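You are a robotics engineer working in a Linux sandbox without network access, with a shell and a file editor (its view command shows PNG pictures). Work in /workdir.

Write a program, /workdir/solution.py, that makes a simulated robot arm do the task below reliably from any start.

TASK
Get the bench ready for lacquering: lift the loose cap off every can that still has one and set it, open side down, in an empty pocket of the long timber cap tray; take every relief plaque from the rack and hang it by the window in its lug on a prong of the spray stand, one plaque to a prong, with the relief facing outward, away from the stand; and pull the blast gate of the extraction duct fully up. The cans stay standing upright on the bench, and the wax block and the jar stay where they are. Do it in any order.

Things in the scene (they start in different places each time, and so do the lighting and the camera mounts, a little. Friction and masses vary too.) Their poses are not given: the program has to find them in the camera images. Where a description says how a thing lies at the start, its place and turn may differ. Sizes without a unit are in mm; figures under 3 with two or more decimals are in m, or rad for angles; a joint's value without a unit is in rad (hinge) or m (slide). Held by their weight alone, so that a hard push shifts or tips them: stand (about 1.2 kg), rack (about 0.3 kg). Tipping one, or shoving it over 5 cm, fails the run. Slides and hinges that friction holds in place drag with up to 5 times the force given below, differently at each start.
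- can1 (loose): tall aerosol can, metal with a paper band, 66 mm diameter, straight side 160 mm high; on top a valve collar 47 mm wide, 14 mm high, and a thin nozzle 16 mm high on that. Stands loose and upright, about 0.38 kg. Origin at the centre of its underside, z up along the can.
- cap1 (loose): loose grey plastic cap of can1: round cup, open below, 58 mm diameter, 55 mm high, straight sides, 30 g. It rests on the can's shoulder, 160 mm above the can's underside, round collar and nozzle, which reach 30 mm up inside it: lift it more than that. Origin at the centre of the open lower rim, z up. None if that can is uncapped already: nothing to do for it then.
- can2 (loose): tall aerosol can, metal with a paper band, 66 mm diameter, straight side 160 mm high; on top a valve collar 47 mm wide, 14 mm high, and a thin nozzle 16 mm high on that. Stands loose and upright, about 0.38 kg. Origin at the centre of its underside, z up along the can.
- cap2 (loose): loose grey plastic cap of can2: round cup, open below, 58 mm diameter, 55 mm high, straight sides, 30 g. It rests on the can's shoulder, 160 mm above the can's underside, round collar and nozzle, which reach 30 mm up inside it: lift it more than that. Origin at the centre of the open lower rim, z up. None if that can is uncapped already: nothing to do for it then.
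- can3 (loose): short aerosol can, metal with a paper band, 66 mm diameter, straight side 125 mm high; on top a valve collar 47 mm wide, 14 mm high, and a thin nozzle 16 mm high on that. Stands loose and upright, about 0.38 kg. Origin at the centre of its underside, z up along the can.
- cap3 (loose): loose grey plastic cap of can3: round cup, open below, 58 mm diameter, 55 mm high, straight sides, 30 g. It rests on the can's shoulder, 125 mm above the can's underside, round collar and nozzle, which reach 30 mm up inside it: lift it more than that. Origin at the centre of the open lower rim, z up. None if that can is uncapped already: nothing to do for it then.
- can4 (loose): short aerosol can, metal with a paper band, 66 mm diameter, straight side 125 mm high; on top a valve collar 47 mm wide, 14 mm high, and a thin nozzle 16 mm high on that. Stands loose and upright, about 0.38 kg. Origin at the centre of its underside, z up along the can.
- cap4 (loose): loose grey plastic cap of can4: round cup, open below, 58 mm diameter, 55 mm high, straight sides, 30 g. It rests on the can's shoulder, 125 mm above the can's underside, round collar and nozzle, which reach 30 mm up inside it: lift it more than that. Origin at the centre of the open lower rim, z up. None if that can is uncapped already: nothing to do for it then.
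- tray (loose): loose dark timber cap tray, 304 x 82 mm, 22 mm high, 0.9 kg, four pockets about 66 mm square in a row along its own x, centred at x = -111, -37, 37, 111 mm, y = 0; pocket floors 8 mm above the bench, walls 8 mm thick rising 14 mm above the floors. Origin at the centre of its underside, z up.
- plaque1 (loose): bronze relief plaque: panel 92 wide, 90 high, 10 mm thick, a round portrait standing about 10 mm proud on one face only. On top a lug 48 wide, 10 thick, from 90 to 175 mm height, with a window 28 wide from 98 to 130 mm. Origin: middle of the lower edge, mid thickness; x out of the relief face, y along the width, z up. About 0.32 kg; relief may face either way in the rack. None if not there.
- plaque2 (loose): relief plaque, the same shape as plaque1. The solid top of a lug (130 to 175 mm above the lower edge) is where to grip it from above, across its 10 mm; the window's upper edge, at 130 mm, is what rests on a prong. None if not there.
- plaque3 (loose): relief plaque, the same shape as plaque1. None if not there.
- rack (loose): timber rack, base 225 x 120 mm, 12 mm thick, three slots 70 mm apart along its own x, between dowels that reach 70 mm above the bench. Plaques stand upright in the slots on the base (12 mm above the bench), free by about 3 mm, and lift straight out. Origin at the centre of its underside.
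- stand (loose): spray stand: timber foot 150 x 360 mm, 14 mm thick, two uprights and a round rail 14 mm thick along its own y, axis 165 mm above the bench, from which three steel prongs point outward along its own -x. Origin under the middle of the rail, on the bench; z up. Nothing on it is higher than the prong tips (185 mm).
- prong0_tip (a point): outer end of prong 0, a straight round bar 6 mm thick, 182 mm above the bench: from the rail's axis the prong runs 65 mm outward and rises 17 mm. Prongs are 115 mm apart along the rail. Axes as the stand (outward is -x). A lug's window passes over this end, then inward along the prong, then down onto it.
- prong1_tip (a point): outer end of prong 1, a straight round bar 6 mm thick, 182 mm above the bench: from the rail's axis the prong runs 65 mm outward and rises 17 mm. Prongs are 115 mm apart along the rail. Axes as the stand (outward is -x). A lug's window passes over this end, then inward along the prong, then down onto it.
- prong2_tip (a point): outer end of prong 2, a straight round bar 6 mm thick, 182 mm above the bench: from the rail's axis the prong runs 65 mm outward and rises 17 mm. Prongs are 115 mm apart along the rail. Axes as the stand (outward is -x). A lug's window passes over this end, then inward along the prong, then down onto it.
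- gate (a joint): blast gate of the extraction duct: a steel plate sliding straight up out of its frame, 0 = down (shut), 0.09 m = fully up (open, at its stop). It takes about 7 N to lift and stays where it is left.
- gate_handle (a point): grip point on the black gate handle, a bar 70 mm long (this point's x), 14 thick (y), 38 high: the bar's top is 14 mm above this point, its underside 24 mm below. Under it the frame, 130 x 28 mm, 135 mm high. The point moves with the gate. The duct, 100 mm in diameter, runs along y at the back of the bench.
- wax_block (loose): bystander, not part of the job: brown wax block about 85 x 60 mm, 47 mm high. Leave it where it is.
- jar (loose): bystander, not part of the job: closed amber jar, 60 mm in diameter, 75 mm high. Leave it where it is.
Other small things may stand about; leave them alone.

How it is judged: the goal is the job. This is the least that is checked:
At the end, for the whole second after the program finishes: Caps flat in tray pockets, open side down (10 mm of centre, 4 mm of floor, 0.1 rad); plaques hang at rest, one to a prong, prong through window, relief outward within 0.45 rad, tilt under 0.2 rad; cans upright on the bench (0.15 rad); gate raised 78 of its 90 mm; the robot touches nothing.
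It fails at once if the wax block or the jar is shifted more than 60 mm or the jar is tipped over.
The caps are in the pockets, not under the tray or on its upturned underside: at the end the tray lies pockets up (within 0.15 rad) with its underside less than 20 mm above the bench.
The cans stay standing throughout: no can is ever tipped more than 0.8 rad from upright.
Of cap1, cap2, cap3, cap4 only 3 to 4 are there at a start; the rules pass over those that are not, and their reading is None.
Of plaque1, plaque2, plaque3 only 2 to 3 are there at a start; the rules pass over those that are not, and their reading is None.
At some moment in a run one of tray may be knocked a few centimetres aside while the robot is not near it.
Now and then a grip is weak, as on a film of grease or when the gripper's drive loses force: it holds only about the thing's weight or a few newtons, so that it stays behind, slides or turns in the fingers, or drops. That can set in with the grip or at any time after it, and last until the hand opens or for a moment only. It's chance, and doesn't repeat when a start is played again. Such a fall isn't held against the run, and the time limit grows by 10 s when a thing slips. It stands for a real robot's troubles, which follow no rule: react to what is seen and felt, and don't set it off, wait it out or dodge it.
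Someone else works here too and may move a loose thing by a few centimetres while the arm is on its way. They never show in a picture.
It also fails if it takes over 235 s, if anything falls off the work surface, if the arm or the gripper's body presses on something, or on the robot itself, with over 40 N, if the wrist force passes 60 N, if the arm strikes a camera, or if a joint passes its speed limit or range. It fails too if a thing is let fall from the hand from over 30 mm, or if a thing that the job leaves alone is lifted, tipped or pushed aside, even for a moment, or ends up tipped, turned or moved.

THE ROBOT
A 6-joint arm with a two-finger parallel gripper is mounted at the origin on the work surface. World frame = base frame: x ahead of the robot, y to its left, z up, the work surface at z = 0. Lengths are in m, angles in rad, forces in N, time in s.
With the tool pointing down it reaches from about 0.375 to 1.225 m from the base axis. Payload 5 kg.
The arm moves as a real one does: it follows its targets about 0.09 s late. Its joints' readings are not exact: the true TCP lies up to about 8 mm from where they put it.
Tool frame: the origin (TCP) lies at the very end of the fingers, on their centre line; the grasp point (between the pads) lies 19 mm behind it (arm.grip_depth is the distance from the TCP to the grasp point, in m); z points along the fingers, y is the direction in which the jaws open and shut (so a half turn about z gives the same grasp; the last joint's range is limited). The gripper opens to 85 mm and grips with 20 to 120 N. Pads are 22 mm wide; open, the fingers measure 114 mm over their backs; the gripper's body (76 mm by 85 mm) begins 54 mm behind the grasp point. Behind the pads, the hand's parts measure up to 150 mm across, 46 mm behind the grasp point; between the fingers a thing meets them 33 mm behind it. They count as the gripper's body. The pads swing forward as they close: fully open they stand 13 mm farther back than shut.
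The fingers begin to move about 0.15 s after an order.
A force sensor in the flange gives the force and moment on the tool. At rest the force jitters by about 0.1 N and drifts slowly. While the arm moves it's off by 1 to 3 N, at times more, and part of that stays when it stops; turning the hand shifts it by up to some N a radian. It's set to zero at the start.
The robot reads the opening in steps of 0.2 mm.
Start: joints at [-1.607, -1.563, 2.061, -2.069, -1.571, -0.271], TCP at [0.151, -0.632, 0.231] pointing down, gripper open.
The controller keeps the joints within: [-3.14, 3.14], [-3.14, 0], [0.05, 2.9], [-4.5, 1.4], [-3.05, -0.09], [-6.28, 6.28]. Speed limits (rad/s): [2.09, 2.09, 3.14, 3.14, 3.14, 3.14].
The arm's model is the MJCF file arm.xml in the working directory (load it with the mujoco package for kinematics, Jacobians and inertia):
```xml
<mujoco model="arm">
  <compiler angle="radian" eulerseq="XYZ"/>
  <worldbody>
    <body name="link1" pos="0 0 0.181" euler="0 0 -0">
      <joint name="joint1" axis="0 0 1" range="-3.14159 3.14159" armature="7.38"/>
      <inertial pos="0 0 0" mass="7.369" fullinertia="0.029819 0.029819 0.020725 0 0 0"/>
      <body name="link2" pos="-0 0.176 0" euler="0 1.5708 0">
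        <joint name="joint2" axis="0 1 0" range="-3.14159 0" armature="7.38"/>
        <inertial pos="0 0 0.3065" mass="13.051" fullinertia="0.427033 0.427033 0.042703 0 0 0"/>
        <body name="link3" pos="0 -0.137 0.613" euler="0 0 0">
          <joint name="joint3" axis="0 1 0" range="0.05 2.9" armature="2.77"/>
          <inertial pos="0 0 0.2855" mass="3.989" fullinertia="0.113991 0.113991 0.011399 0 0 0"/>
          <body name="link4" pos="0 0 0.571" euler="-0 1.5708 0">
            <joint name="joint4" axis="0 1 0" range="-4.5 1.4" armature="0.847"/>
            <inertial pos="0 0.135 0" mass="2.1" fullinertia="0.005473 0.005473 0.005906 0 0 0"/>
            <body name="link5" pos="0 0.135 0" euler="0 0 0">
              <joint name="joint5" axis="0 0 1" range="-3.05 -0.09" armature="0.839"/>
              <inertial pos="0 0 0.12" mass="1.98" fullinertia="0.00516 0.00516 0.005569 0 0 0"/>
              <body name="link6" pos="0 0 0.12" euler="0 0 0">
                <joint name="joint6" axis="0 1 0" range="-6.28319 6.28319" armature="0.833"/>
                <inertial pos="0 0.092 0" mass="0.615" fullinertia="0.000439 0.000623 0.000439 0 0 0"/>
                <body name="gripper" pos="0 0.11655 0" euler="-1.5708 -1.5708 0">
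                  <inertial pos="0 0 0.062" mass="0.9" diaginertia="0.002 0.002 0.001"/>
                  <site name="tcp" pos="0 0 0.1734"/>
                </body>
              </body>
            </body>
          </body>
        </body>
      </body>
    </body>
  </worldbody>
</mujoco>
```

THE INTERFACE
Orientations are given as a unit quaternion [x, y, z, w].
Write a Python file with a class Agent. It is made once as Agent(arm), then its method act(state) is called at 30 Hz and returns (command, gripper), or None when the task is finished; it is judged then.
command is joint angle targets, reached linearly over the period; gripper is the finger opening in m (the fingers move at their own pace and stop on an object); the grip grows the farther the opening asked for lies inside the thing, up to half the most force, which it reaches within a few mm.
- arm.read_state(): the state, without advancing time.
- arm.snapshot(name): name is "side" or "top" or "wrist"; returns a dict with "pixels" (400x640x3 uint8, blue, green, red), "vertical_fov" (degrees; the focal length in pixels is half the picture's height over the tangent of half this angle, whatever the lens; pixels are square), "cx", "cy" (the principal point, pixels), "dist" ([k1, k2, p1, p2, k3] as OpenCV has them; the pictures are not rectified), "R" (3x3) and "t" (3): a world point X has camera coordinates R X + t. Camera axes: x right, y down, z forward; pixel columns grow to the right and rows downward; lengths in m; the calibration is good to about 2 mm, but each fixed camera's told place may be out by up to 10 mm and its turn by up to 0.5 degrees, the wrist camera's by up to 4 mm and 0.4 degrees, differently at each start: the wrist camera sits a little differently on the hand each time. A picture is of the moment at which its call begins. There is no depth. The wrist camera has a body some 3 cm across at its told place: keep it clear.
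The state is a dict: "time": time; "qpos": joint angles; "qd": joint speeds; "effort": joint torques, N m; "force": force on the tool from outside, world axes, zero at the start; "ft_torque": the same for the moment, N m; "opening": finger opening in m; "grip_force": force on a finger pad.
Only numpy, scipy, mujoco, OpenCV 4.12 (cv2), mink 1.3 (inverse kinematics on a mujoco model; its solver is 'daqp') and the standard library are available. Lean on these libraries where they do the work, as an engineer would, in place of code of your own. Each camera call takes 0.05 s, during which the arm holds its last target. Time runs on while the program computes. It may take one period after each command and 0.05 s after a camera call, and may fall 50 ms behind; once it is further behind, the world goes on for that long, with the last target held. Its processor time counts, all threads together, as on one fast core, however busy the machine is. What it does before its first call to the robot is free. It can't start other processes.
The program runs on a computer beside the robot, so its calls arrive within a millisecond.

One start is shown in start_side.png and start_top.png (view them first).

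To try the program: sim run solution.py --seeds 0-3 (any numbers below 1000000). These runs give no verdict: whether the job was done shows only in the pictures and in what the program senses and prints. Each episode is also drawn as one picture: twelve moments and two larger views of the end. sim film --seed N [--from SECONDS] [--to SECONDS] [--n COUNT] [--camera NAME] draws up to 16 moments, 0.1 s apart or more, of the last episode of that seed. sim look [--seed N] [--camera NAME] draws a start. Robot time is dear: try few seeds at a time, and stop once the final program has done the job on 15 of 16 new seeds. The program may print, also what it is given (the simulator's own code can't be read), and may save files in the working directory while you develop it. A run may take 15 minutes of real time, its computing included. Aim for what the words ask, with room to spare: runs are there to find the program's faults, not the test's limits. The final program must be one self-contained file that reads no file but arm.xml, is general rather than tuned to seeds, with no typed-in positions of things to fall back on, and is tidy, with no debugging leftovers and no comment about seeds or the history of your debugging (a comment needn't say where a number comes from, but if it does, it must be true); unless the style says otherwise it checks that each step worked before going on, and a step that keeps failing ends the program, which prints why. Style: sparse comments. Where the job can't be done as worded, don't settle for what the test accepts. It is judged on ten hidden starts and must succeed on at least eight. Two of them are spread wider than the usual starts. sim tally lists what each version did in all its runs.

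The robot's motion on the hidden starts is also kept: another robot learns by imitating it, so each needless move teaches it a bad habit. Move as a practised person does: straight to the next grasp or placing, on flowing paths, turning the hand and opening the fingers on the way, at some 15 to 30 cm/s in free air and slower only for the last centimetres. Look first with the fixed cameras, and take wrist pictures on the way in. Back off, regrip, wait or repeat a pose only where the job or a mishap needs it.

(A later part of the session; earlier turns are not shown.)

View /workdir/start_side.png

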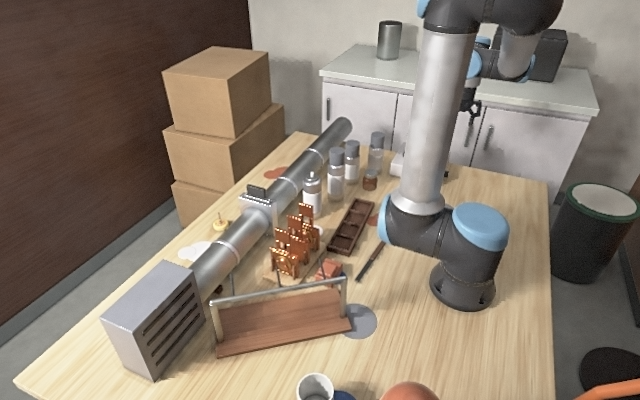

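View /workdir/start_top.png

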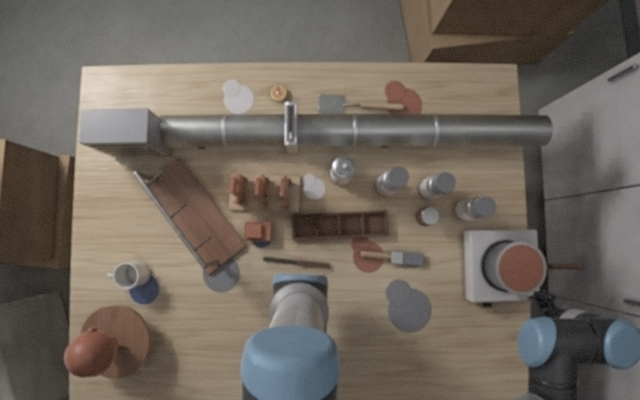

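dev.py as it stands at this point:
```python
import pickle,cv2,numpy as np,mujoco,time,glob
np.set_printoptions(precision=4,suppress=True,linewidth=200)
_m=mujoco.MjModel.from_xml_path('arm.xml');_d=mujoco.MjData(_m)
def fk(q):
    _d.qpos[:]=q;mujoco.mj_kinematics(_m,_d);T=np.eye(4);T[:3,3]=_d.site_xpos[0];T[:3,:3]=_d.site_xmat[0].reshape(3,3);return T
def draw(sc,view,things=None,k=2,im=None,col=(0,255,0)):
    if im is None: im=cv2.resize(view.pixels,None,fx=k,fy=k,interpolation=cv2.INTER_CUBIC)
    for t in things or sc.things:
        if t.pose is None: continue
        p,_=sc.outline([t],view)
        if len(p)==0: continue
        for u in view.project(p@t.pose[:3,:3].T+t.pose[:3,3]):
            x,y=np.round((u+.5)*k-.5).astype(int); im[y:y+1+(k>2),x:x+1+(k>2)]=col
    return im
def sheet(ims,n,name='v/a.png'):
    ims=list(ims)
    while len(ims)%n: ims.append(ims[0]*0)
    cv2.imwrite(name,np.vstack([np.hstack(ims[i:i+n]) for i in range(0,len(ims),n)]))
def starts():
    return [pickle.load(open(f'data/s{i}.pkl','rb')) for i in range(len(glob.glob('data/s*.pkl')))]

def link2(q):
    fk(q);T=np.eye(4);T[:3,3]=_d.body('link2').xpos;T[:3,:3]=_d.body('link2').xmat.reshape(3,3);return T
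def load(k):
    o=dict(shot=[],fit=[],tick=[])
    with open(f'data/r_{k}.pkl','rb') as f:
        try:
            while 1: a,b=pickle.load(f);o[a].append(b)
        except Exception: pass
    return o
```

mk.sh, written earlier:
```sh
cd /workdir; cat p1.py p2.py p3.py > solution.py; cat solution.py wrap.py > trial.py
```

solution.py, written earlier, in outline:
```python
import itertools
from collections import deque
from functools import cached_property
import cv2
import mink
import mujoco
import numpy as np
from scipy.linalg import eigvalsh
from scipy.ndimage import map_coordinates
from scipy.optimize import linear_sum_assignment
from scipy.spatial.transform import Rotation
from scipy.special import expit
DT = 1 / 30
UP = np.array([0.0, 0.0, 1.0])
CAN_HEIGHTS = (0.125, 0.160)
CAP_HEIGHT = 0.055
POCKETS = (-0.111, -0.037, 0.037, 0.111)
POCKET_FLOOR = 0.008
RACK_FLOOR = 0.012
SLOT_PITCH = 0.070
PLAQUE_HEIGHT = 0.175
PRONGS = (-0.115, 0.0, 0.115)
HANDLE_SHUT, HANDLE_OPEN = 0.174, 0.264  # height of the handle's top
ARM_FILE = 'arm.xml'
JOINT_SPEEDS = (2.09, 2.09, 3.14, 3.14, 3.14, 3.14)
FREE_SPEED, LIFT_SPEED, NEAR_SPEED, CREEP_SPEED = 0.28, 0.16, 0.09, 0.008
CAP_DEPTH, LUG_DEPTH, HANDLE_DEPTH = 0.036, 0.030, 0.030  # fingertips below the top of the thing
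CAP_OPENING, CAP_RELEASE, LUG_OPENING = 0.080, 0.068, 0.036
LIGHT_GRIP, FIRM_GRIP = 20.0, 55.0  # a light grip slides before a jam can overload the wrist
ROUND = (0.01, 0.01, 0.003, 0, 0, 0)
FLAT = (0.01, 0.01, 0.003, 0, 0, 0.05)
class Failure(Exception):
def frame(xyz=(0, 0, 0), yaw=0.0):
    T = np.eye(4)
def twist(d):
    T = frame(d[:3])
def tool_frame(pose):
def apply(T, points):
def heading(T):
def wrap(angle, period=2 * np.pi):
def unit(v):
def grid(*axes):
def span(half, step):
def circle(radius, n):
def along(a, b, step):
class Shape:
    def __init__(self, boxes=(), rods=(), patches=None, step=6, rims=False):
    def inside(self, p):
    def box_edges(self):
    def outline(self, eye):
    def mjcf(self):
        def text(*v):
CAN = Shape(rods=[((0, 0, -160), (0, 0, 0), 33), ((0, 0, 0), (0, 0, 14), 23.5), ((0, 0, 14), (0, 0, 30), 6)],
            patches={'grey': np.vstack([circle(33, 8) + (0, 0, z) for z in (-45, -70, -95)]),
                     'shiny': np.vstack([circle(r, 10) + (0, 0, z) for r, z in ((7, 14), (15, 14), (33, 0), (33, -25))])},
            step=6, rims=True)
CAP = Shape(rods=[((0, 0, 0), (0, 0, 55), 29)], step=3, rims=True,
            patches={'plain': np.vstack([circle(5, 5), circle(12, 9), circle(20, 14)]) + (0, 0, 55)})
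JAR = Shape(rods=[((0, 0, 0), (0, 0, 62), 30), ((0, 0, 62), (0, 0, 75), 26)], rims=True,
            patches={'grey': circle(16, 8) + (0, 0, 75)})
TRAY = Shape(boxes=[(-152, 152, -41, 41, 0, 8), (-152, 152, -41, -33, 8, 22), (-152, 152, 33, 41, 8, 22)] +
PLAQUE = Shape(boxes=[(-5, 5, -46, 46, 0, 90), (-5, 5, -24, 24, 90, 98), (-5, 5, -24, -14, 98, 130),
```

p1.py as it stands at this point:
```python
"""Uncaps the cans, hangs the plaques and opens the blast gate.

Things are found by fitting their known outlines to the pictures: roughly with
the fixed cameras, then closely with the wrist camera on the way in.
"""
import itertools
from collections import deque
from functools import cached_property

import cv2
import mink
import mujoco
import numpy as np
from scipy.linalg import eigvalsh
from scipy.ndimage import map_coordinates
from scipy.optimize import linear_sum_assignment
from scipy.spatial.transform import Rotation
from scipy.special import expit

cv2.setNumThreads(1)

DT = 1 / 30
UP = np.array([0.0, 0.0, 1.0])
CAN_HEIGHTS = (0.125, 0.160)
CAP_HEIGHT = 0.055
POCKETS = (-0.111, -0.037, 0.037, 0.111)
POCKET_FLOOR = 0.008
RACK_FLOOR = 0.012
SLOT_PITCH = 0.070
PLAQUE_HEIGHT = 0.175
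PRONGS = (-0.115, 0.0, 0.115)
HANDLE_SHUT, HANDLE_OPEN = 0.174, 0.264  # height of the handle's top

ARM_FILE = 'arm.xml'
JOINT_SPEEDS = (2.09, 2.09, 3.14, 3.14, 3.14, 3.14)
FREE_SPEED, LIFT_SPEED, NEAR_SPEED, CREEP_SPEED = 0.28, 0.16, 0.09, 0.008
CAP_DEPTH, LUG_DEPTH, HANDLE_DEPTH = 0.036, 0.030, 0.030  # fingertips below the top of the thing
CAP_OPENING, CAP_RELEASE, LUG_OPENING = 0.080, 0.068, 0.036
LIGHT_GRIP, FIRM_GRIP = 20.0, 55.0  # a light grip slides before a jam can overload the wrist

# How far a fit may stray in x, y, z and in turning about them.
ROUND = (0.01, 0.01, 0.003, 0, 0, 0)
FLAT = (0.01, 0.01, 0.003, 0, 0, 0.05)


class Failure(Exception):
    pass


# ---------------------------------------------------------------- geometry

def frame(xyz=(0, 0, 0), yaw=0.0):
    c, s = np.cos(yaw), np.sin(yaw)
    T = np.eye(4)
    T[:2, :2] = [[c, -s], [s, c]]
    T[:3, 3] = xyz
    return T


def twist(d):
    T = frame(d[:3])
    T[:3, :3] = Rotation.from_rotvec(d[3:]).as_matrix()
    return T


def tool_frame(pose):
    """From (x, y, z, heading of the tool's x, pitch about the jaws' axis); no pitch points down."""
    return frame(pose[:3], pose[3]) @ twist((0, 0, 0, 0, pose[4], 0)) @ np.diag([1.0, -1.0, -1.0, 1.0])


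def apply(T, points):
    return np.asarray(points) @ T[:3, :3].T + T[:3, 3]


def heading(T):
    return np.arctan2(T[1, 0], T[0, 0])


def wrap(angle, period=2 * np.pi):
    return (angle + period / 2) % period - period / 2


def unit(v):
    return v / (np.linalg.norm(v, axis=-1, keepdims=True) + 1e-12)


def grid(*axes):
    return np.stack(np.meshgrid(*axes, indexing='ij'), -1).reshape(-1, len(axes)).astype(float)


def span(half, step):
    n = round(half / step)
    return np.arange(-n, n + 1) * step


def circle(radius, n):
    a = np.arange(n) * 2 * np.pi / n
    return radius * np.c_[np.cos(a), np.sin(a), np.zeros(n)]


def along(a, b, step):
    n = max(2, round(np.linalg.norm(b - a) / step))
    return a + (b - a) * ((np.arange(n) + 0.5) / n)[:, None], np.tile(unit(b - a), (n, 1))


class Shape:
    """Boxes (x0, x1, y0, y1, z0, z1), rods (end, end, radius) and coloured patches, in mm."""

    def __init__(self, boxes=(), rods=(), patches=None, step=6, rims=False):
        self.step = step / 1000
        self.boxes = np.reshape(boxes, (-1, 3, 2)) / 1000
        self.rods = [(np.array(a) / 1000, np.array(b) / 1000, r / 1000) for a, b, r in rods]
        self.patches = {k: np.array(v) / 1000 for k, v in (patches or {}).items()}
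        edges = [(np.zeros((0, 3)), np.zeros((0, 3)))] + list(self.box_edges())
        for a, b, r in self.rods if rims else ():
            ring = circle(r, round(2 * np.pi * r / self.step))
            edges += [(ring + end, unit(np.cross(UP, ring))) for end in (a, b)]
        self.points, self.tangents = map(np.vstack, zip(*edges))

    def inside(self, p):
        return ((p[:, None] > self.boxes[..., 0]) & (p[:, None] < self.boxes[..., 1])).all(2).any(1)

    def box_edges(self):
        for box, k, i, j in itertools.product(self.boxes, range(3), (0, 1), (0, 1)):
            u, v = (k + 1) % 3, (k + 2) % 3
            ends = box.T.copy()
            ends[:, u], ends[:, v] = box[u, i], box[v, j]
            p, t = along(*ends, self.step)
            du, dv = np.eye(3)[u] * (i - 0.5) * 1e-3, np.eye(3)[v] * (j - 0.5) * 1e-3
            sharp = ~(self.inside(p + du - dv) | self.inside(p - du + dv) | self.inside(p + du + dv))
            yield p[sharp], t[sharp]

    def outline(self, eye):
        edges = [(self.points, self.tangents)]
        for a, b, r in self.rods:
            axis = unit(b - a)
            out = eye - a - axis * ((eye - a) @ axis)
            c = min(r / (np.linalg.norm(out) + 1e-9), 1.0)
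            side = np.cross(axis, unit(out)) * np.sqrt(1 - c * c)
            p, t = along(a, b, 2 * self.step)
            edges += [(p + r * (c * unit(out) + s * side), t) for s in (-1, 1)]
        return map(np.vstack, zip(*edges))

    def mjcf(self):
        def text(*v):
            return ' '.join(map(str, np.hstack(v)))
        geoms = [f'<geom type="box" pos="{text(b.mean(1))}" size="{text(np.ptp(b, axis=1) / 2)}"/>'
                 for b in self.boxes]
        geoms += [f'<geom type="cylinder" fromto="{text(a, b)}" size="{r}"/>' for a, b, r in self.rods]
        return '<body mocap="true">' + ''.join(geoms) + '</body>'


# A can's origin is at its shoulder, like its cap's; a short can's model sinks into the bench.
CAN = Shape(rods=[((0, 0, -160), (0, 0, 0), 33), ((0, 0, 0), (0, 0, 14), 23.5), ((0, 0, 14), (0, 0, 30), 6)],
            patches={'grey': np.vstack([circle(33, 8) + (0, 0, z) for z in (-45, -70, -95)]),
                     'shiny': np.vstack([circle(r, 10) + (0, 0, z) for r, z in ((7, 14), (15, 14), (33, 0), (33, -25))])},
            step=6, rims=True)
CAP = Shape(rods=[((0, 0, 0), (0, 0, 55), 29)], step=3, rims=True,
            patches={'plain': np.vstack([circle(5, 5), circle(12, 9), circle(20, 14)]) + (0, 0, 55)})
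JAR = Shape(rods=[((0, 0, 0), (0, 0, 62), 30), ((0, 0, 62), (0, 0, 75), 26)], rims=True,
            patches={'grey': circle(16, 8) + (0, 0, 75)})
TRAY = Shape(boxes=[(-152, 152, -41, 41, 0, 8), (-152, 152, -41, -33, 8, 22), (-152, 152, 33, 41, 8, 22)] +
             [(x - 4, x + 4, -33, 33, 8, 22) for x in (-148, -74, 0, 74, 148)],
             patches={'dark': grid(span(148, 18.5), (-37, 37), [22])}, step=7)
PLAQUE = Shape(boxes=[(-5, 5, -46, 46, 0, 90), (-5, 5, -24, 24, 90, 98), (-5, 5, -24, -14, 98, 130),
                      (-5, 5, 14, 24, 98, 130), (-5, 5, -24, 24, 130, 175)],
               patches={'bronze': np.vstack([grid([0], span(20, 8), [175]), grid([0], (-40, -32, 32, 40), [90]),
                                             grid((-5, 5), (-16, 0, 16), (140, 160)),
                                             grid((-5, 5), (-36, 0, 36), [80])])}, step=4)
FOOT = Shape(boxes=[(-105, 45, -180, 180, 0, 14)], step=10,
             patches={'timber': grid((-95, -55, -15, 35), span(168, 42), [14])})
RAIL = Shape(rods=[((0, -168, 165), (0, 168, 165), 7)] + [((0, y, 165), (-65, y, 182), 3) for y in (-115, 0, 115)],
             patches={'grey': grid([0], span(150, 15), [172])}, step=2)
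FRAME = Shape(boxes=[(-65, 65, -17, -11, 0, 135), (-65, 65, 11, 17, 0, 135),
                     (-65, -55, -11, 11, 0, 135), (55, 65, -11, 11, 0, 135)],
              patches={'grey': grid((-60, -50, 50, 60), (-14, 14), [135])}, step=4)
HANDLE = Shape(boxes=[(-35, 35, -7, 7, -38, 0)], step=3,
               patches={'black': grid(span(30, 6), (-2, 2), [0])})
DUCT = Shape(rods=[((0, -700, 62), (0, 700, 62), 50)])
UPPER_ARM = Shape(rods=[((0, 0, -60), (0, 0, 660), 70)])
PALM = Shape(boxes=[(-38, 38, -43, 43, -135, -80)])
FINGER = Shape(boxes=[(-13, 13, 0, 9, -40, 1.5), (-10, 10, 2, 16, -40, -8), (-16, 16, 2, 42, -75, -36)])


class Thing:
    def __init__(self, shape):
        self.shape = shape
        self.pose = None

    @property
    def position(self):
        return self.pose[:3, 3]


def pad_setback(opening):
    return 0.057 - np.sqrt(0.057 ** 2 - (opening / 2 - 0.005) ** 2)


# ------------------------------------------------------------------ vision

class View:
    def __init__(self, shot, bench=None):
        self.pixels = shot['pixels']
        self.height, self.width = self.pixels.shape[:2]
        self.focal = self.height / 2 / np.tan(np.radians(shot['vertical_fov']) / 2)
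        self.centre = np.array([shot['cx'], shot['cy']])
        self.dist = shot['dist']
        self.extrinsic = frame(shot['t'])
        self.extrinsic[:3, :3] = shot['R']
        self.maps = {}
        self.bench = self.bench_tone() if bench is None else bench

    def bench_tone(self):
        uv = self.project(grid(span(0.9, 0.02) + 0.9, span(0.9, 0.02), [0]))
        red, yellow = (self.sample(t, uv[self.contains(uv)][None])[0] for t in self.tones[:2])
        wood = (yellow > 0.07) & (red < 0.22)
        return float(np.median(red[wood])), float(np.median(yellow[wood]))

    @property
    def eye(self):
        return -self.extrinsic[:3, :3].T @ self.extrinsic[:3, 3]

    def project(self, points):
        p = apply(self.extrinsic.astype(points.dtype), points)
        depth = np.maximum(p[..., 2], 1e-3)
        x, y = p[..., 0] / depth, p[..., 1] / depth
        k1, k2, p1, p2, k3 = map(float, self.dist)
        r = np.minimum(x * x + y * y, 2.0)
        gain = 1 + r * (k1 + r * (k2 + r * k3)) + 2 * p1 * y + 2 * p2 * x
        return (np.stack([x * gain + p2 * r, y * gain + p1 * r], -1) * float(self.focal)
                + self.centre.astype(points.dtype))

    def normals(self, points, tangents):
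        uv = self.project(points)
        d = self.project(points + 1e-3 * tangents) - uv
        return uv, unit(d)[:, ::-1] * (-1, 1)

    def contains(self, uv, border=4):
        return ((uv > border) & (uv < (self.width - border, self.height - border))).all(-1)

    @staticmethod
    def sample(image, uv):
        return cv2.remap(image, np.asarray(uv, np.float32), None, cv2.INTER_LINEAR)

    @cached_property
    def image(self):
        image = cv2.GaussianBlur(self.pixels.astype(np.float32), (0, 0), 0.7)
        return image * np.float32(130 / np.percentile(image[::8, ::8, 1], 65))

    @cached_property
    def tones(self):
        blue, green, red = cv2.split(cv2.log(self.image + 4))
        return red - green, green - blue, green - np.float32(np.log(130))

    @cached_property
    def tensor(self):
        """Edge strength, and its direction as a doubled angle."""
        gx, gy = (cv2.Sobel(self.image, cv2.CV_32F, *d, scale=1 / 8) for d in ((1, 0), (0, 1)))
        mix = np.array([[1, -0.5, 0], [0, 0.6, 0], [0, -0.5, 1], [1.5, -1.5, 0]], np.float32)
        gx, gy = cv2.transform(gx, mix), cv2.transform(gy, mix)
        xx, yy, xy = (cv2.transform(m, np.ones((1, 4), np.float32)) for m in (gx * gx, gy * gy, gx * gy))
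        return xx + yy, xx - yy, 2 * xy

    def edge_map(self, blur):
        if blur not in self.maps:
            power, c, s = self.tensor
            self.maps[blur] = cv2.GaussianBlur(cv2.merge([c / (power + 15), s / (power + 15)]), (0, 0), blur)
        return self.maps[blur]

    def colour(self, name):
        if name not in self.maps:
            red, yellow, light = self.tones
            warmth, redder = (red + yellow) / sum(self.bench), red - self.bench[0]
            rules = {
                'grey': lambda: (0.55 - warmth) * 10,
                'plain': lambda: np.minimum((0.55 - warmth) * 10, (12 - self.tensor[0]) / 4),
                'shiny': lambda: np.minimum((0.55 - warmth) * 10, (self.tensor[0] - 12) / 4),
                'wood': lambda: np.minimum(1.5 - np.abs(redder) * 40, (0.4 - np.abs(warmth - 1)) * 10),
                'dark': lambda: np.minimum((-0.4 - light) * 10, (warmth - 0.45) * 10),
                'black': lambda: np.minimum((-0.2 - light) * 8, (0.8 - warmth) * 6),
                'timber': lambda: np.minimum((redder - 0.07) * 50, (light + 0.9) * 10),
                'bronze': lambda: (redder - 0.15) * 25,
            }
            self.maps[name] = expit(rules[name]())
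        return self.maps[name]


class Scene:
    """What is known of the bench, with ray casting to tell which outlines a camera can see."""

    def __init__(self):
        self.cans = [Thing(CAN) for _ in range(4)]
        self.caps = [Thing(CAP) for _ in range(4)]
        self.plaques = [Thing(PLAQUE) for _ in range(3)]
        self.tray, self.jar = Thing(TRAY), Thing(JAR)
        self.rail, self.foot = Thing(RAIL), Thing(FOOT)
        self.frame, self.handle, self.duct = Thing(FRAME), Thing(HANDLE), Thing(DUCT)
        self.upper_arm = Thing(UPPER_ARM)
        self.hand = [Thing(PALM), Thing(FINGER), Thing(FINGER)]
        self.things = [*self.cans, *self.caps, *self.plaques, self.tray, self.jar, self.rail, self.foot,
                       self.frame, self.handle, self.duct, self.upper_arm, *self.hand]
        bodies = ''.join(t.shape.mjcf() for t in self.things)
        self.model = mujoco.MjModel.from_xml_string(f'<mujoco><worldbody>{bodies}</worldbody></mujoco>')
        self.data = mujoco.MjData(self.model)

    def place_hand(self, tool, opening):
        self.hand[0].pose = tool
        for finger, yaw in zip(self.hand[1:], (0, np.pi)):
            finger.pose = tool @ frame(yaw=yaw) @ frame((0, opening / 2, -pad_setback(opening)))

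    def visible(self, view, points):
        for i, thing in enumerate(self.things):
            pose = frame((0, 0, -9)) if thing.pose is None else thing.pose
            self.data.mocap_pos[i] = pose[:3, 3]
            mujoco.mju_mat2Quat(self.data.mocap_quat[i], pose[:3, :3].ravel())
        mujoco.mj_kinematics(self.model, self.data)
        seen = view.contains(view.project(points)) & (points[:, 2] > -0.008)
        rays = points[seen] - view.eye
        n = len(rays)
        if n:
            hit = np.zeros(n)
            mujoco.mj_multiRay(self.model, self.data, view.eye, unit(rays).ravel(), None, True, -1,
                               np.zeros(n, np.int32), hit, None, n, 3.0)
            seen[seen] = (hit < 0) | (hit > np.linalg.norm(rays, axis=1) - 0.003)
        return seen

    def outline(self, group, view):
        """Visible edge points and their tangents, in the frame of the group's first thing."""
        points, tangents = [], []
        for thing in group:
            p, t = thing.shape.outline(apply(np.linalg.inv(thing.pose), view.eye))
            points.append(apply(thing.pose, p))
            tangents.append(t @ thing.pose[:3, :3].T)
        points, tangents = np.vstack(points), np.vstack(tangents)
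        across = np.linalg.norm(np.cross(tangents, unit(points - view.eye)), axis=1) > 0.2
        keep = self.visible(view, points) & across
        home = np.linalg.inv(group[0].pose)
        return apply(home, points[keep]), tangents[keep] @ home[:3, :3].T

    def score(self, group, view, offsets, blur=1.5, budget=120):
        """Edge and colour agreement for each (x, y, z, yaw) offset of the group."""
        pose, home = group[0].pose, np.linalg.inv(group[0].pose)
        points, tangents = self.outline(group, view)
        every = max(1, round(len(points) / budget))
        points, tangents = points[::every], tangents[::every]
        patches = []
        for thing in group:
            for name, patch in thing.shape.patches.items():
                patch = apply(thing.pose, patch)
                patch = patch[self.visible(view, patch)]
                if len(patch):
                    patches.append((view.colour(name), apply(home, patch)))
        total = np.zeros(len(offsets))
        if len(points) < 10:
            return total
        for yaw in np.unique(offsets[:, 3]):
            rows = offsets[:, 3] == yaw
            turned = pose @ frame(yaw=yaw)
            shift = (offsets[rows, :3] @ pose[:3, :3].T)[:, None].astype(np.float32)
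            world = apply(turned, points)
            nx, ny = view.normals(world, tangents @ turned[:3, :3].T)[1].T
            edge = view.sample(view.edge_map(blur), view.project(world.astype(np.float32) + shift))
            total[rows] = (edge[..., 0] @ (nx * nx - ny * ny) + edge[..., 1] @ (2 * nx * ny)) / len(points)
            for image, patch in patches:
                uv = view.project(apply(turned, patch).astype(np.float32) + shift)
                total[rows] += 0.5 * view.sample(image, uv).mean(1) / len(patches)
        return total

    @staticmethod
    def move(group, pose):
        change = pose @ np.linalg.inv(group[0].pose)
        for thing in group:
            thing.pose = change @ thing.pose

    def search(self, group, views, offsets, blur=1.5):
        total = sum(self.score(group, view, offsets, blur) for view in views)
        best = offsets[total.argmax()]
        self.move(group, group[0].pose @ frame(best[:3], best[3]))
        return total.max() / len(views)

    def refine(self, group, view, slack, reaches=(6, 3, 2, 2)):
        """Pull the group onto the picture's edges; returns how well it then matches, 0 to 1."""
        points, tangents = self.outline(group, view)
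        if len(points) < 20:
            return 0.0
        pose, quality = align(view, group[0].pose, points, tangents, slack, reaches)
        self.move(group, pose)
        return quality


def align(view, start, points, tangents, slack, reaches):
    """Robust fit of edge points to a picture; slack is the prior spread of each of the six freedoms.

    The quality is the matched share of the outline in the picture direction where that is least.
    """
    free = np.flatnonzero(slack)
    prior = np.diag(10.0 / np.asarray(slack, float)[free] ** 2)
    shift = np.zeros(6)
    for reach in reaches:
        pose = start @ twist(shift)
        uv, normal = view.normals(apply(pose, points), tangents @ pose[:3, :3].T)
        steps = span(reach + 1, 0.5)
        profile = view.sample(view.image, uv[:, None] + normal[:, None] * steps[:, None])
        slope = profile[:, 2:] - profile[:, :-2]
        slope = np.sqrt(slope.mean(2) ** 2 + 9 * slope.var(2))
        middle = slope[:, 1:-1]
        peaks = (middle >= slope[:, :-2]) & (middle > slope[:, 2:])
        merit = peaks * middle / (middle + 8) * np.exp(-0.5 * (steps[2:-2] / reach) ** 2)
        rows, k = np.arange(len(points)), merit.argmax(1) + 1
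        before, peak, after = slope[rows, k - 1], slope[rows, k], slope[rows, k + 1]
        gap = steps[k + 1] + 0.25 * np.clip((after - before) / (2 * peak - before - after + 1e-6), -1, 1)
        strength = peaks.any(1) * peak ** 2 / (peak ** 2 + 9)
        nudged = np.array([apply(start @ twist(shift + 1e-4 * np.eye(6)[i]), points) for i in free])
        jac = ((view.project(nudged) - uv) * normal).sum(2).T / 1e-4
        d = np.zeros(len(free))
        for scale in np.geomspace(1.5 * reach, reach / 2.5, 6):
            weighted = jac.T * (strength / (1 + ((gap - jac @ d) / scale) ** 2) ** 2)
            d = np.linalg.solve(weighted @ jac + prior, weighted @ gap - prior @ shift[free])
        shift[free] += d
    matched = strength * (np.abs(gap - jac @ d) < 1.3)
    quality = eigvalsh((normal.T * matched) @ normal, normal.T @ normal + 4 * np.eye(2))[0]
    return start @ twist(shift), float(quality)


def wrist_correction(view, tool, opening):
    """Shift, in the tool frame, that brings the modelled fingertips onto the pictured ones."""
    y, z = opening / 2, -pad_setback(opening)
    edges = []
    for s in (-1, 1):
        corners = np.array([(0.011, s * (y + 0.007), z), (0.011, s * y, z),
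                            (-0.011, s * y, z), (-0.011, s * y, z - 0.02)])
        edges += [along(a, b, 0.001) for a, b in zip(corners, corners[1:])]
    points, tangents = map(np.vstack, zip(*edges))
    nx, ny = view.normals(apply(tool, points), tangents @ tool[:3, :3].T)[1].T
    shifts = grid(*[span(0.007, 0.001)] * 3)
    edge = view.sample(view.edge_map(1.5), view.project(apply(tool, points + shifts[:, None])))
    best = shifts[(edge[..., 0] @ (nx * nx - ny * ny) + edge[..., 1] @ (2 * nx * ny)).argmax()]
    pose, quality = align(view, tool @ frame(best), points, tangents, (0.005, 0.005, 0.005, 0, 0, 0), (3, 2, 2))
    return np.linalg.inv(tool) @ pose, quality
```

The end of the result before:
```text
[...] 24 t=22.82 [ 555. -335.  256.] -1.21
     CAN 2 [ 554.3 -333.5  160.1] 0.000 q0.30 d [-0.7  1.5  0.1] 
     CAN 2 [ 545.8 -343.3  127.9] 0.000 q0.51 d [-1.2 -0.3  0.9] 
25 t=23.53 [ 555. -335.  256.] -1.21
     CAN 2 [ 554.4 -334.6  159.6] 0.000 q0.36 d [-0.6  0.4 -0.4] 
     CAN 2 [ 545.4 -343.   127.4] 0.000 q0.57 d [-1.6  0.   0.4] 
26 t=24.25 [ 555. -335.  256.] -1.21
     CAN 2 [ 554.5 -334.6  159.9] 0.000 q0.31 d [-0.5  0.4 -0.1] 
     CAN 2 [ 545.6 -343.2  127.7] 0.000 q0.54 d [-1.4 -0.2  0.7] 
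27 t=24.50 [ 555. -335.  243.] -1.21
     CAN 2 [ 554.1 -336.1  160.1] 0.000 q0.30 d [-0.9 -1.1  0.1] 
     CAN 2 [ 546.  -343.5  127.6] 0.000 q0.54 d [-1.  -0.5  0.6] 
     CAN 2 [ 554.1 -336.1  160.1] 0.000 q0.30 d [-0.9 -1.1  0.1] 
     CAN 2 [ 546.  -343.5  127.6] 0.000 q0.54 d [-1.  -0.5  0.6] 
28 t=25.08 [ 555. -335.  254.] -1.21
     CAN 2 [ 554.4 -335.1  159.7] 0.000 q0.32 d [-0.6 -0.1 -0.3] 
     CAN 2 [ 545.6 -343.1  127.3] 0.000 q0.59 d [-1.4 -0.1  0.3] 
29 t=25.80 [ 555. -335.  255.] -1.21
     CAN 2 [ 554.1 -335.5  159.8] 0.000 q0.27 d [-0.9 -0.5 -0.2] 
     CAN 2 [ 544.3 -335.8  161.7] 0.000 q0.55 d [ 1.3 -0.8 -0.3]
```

```bash
cd /workdir; python show.py 69bf f 27.5 45; python - <<'E'
from dev import *
from solution import *
o=load('69bf');sc=Scene();ims=[]
for j in (23,30,31,32,38,39,44,45,46):
    v=View(o['shot'][j]['shot'],(.15,.25));im=v.pixels.copy()
    for f in {f['i']:f for f in o['fit'] if f['shot']==j}.values():
        v.extrinsic=f['ext']
        for th,p in zip(sc.things,f['poses']): th.pose=p
        draw(sc,v,[sc.things[i] for i in f['g']],k=1,im=im)
    cv2.putText(im,'%d'%j,(5,18),0,.6,(0,255,255),2);ims.append(im)
sheet(ims,3)
E
```

View /workdir/v/a.png

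View /workdir/pics/film_22_2.png

```text
30 t=27.78 [564.  88. 241.] -0.19
     PLAQUE 8 [563. 154.  13.] 1.449 q0.48 d [-2.  1.  1.] 
     PLAQUE 8 [563.3 153.4  15.6] 1.455 q0.54 d [ 0.2 -0.   0.6] 
     PLAQUE 9 [548.1  21.9  12.4] 1.491 q0.32 d [-1.5  2.1  0.4] 
     PLAQUE 9 [547.   13.   15.3] 1.463 q0.53 d [-0.   0.   0.3] 
     PLAQUE 10 [553.7  88.5  12.2] 1.561 q0.29 d [-1.1 -1.3  0.2] 
     PLAQUE 10 [554.1  85.5   9.1] 1.394 q0.28 d [-0.4 -0.   0.1] 
31 t=28.67 [564. 153. 231.] -0.12
     PLAQUE 8 [562.3 152.4  15.8] 1.457 q0.40 d [-1.  -1.1  0.3] 
     PLAQUE 8 [561.3 152.7  12.8] 1.458 q0.48 d [ 1.  -1.1  0.2] 
32 t=30.05 [561. 153. 158.] -0.11
     held PLAQUE [   1.1   -0.1 -145.3] tilt [0.001 0.   ] q0.27
33 t=30.53 [561. 153. 192.] -0.11
     held PLAQUE [  -0.1   -0.3 -145.2] tilt [0.    0.001] q0.27
     held PLAQUE [   3.4   -0.3 -145.6] tilt [-0.024  0.001] q0.50
     held PLAQUE [   1.8    0.  -165.9] tilt [-0.008  0.   ] q0.30
34 t=32.05 [514. 190. 233.] -2.23
     held PLAQUE [   3.4   -0.2 -145.6] tilt [-0.024  0.002] q0.26
     held PLAQUE [   4.    -0.3 -144.5] tilt [-0.029  0.003] q0.42
     held PLAQUE [   3.8   -0.3 -143.3] tilt [-0.025  0.002] q0.42
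     RAIL 13 [446.6 314.   -2.3] 1.968 q0.69 d [-1.1  4.7 -2.3] 
     RAIL 13 [446.6 308.6   4.2] 1.966 q0.72 d [-0.1 -0.2  1.2] 
35 t=32.67 [488. 212. 225.] -2.74
     held PLAQUE [   4.    -0.3 -144.5] tilt [-0.029  0.003] q0.43
     held PLAQUE [   3.2   -0.3 -144.5] tilt [-0.025  0.003] q0.59
     held PLAQUE [   1.9    0.3 -150.3] tilt [-0.032  0.003] q0.48
     RAIL 13 [446.7 308.3   3.3] 1.976 q0.81 d [ 0.1 -0.4 -0.8] 
36 t=35.12 [455. 289. 228.] -2.74
37 t=36.07 [551.  98. 234.] 3.06
     PLAQUE 10 [557.4  88.9  12.1] 1.477 q0.21 d [ 2.6 -1.   0.1] 
     PLAQUE 10 [557.3  81.5  12.3] 1.453 q0.59 d [ 0.2 -0.2  0.3] 
38 t=36.68 [557.  83. 229.] 3.03
     PLAQUE 10 [557.5  81.9  12.6] 1.453 q0.62 d [0.1 0.4 0.3] 
39 t=38.00 [558.  82. 158.] 3.02
     held PLAQUE [   0.2    0.1 -145. ] tilt [-0.     0.001] q0.53
40 t=38.48 [557.  82. 192.] 3.02
     held PLAQUE [   0.2   -0.  -145. ] tilt [-0.     0.002] q0.55
41 t=39.03 [564. 109. 238.] -2.78
     held PLAQUE [   0.1   -0.  -145. ] tilt [-0.001  0.002] q0.40
     held PLAQUE [  -0.5    0.1 -145.6] tilt [0.    0.002] q0.51
     held PLAQUE [  -3.9    1.1 -151.6] tilt [ 0.004 -0.   ] q0.31
     RAIL 13 [445.7 309.1   5. ] 1.969 q0.48 d [-1.   0.9  1.6] 
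     RAIL 13 [445.5 307.7   6.4] 1.969 q0.53 d [0.6 0.2 0.1] 
42 t=40.95 [592. 239. 228.] 0.34
     held PLAQUE [   0.1   -0.1 -145. ] tilt [-0.001  0.001] q0.47
     RAIL 13 [445.4 306.7   5.8] 1.975 q0.78 d [-0.  -1.  -0.6] 
43 t=43.30 [557. 331. 229.] 0.40
44 t=44.02 [552. 159. 251.] 0.08
     PLAQUE 9 [548.5   9.4  14.2] 1.473 q0.72 d [ 1.6 -3.6 -1.1] 
45 t=44.67 [549.  16. 238.] -0.10
     PLAQUE 9 [551.8   9.9  14.4] 1.477 q0.25 d [3.3 0.5 0.1] 
     PLAQUE 9 [543.7  12.2  11.2] 1.501 q0.18 d [ 1.9 -0.8 -0. ]
```

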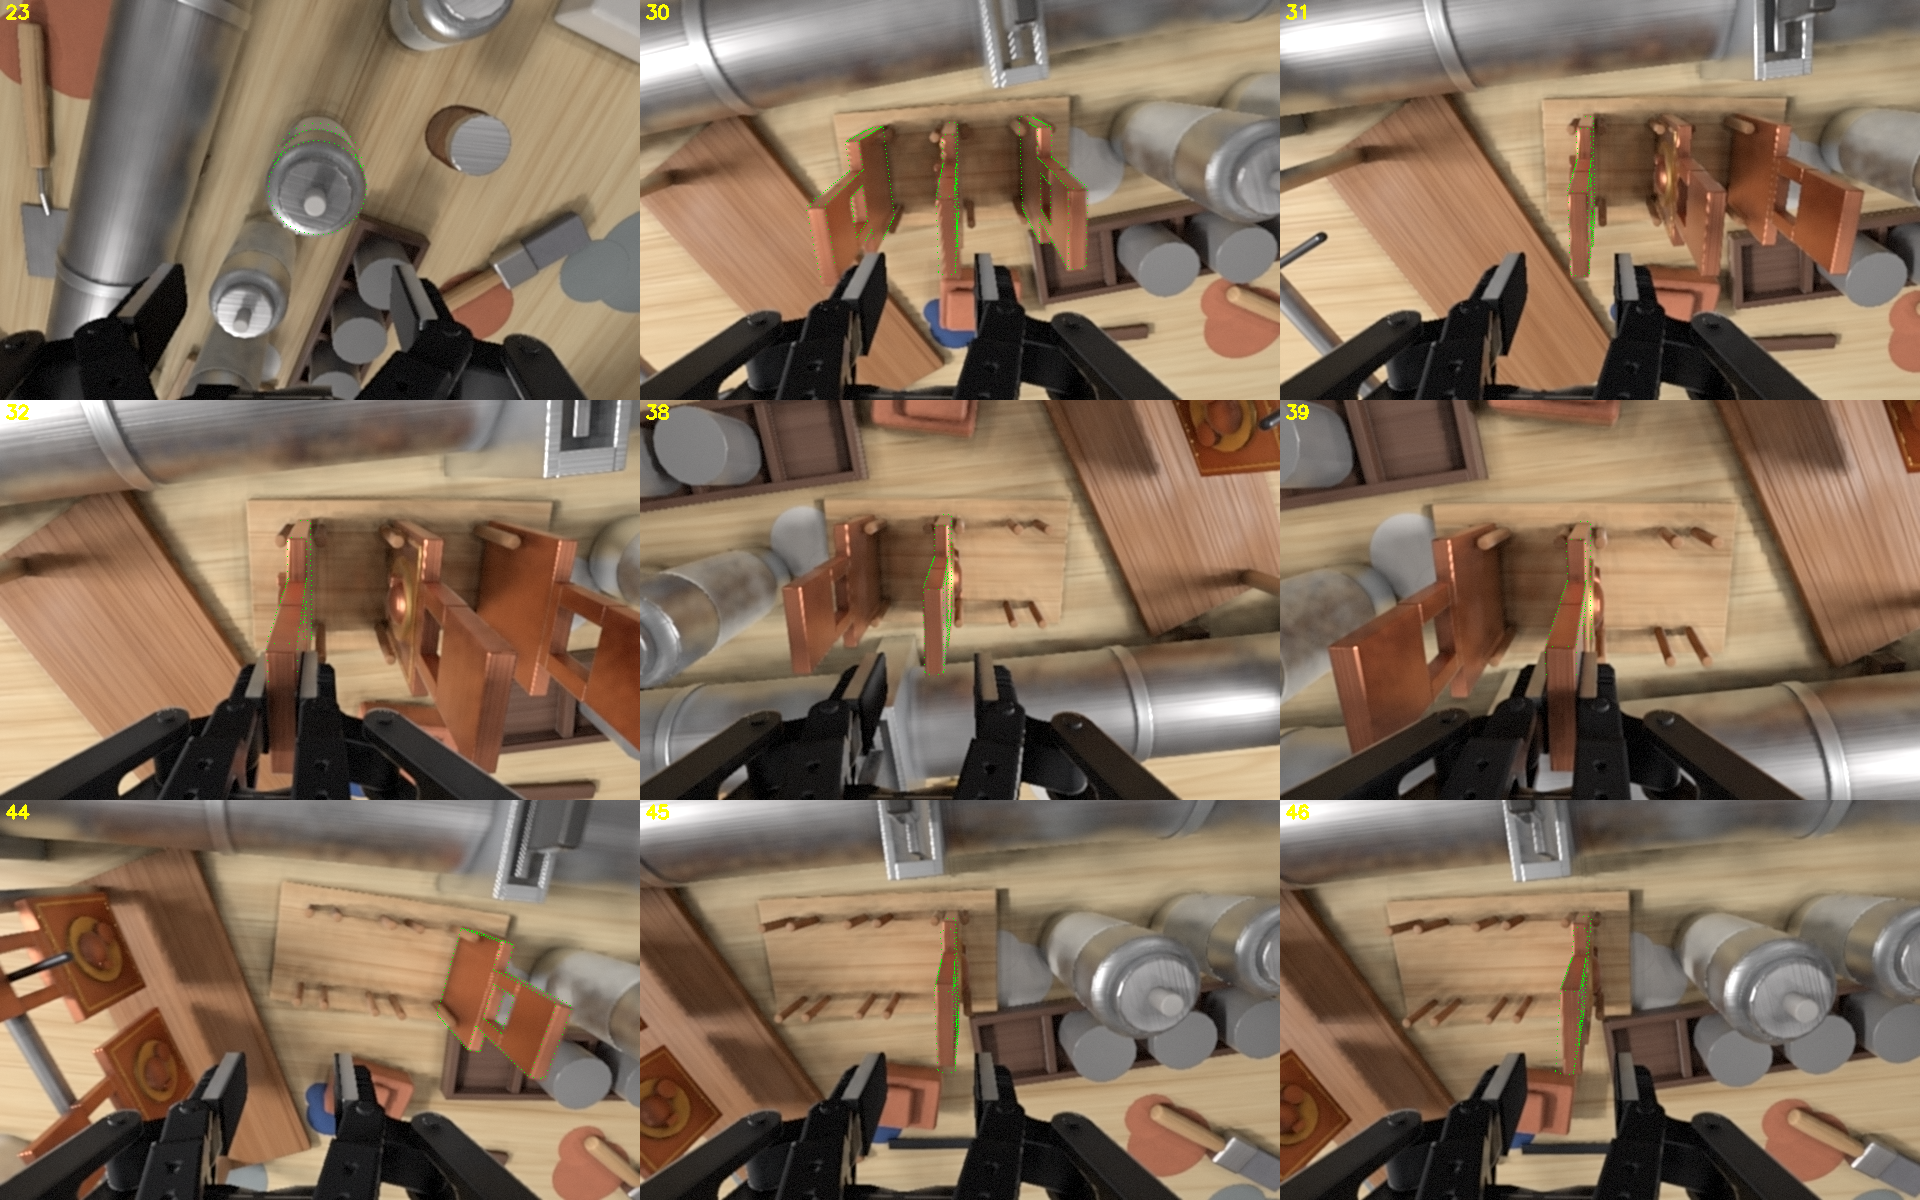

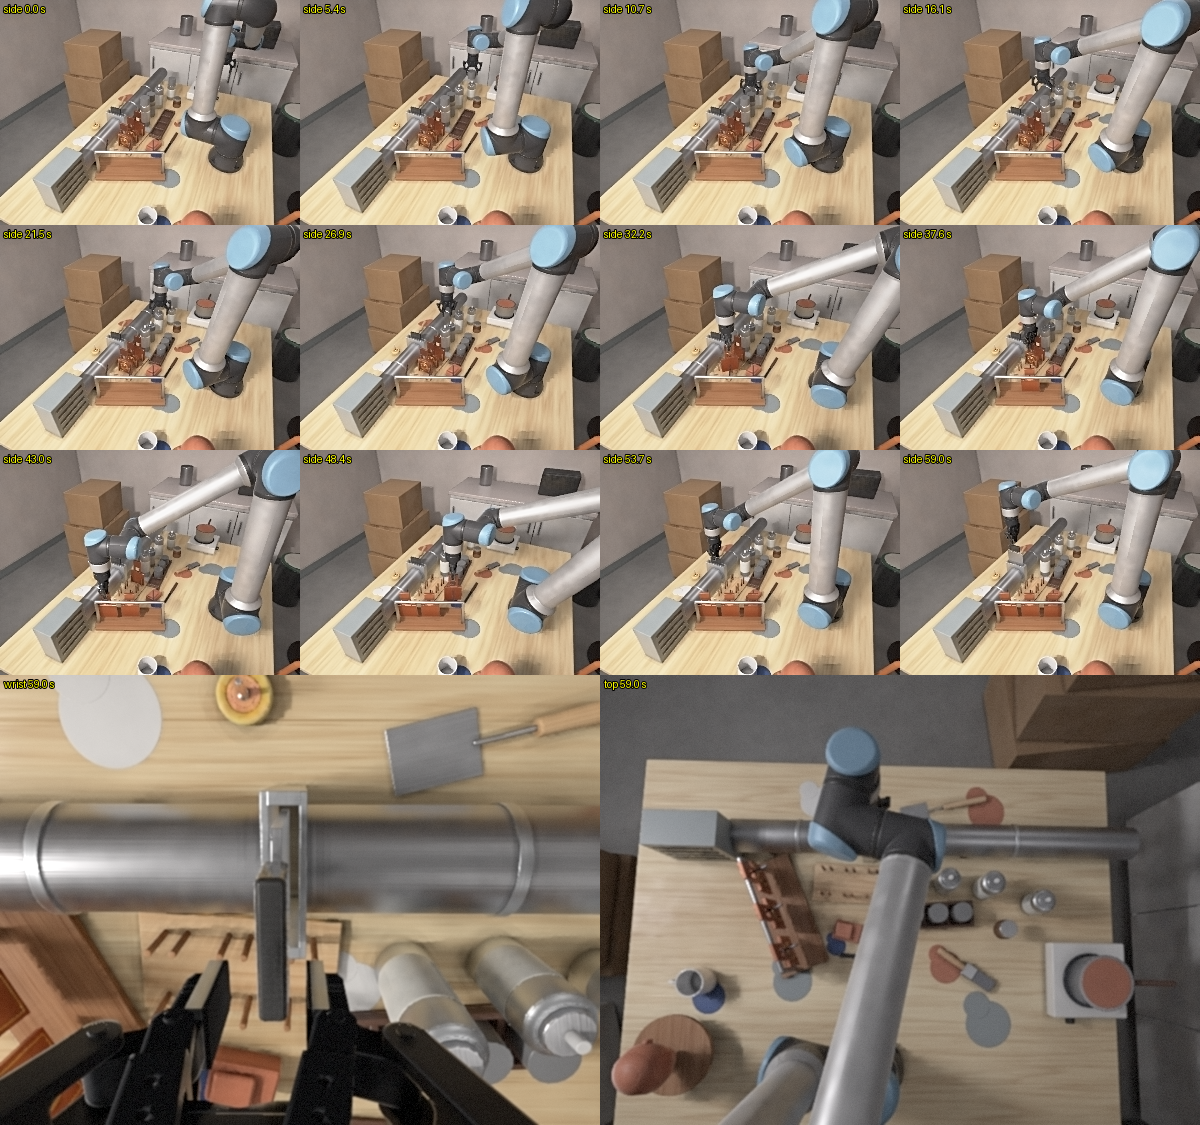

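```bash
cd /workdir; for k in 5d53 858a 69bf e91e; do cp data/r_$k.pkl data/r_b$k.pkl; done; python - <<'E'
s=open('p1.py').read()
def rep(a,b):
    global s
    assert a in s,a
    s=s.replace(a,b)
rep("""        across = np.linalg.norm(np.cross(tangents, unit(points - view.eye)), axis=1) > 0.2
        keep = self.visible(view, points) & across
""","""        length = np.linalg.norm(view.project(points + STEP * tangents) - view.project(points), axis=1)
        keep = np.diff(np.minimum(length / spacing, 1).cumsum().astype(int), prepend=0) > 0
        keep[keep] = self.visible(view, points[keep])
""")
rep("def outline(self, group, view):","def outline(self, group, view, spacing=3.5):")
rep("""patches=None, step=6, rims=False):
        self.step = step / 1000
""","""patches=None, rims=False):
""")
s=s.replace("2 * self.step","STEP").replace("self.step","STEP")
import re
s=re.sub(r", step=\d+\)",")",s);s=re.sub(r"\n +step=6, rims=True"," rims=True",s);s=re.sub(r" step=\d+,","",s)
rep("DT = 1 / 30\n","DT = 1 / 30\nSTEP = 0.002  # spacing of the points along a model's edges\n")
rep("""    quality = eigvalsh((normal.T * matched) @ normal, normal.T @ normal + 4 * np.eye(2))[0]
    return start @ twist(shift), float(quality)""","""    worst = eigvalsh((normal.T * matched) @ normal, normal.T @ normal + 4 * np.eye(2))[0]
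    return start @ twist(shift), float(np.sqrt(max(worst, 0) * matched.mean()))""")
rep("The quality is the matched share of the outline in the picture direction where that is least.","The quality blends the matched share of the outline with that share in its worst direction.")
rep("slope = np.sqrt(slope.mean(2) ** 2 + 9 * slope.var(2))","slope = np.sqrt(slope.mean(2) ** 2 + 16 * slope.var(2))")
open('p1.py','w').write(s)
E
sh mk.sh; grep -n "step" p1.py | head -20
cat > t14.py <<'E'
from dev import *
from solution import *
D=[(d['top'],d['side'],d['st']) for d in starts()]
for k in ('b858a',): 
    o=load(k);D.append((o['shot'][0]['shot'],o['shot'][1]['shot'],o['shot'][0]['st']))
ims=[]
for a,b,st in D:
    t=time.process_time()
    sc=Scene();sc.upper_arm.pose=link2(st['qpos']);top,side=View(a),View(b);Survey(sc,top,side).everything()
    pl=[p for p in sc.plaques if p.pose is not None]
    p=min(pl,key=lambda p:np.linalg.norm(p.position-sc.rail.position))
    side=View(b)
    sc.search(pl,[side],grid(span(.03,.003),span(.03,.002),[0],[0]),1.)
    sc.search([p],[side],grid(span(.009,.003),span(.01,.002),[0],span(.1,.05)),1.)
    q=sc.refine([p],side,FLAT,(2,2))
    s=np.sign(apply(np.linalg.inv(p.pose),side.eye)[0])
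    ring=apply(p.pose,np.vstack([circle(r,24) for r in (.021,.025,.029)])[:,[2,0,1]]+(.007*s,0,.046))
    red,yel=(side.sample(x,side.project(ring)[None])[0] for x in side.tones[:2])
    print('%.1fs q%.2f'%(time.process_time()-t,q),len(pl),sum(c.pose is not None for c in sc.caps),np.percentile(yel-red,[25,50,75,90]).round(2),'ratio',np.percentile(yel/red,[25,50,75,90]).round(2),'red %.2f'%np.median(red))
    u=side.project(p.position+.08*UP);x,y=(u*4).astype(int)
    ims.append(draw(sc,side,[p],k=4)[y-160:y+160,x-130:x+130])
sheet(ims,7)
E
python t14.py
```

View /workdir/v/a.png

```text
92:def span(half, step):
93:    n = round(half / step)
94:    return np.arange(-n, n + 1) * step
102:def along(a, b, step):
103:    n = max(2, round(np.linalg.norm(b - a) / step))
402:        steps = span(reach + 1, 0.5)
403:        profile = view.sample(view.image, uv[:, None] + normal[:, None] * steps[:, None])
408:        merit = peaks * middle / (middle + 8) * np.exp(-0.5 * (steps[2:-2] / reach) ** 2)
411:        gap = steps[k + 1] + 0.25 * np.clip((after - before) / (2 * peak - before - after + 1e-6), -1, 1)
2.9s q0.73 3 4 [-0.22 -0.21 -0.21 -0.2 ] ratio [0.55 0.62 0.63 0.64] red 0.54
3.1s q0.67 3 3 [-0.03 -0.    0.03  0.04] ratio [0.94 0.99 1.08 1.1 ] red 0.41
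3.4s q0.66 2 4 [-0.15 -0.14 -0.14 -0.12] ratio [0.67 0.72 0.73 0.74] red 0.50
2.7s q0.80 2 3 [-0.05 -0.03  0.01  0.04] ratio [0.87 0.93 1.03 1.1 ] red 0.43
2.6s q0.71 2 4 [-0.11 -0.1  -0.09 -0.08] ratio [0.75 0.78 0.81 0.82] red 0.46
3.0s q0.81 2 3 [-0.01  0.03  0.06  0.09] ratio [0.98 1.07 1.18 1.28] red 0.38
2.5s q0.63 3 3 [-0.16 -0.14 -0.13 -0.12] ratio [0.67 0.74 0.76 0.77] red 0.54
2.6s q0.62 2 4 [0.   0.03 0.07 0.09] ratio [1.02 1.09 1.21 1.26] red 0.36
2.4s q0.61 2 4 [-0.08 -0.05 -0.02 -0.  ] ratio [0.8  0.86 0.94 0.99] red 0.36
2.7s q0.61 3 4 [-0.15 -0.14 -0.13 -0.12] ratio [0.64 0.66 0.68 0.68] red 0.42
2.3s q0.67 2 3 [-0.04 -0.01  0.02  0.04] ratio [0.91 0.97 1.05 1.12] red 0.40
2.3s q0.69 3 4 [-0.08 -0.04 -0.    0.02] ratio [0.81 0.89 0.99 1.08] red 0.38
2.3s q0.76 2 3 [-0.06 -0.03  0.    0.04] ratio [0.87 0.93 1.01 1.09] red 0.43
```

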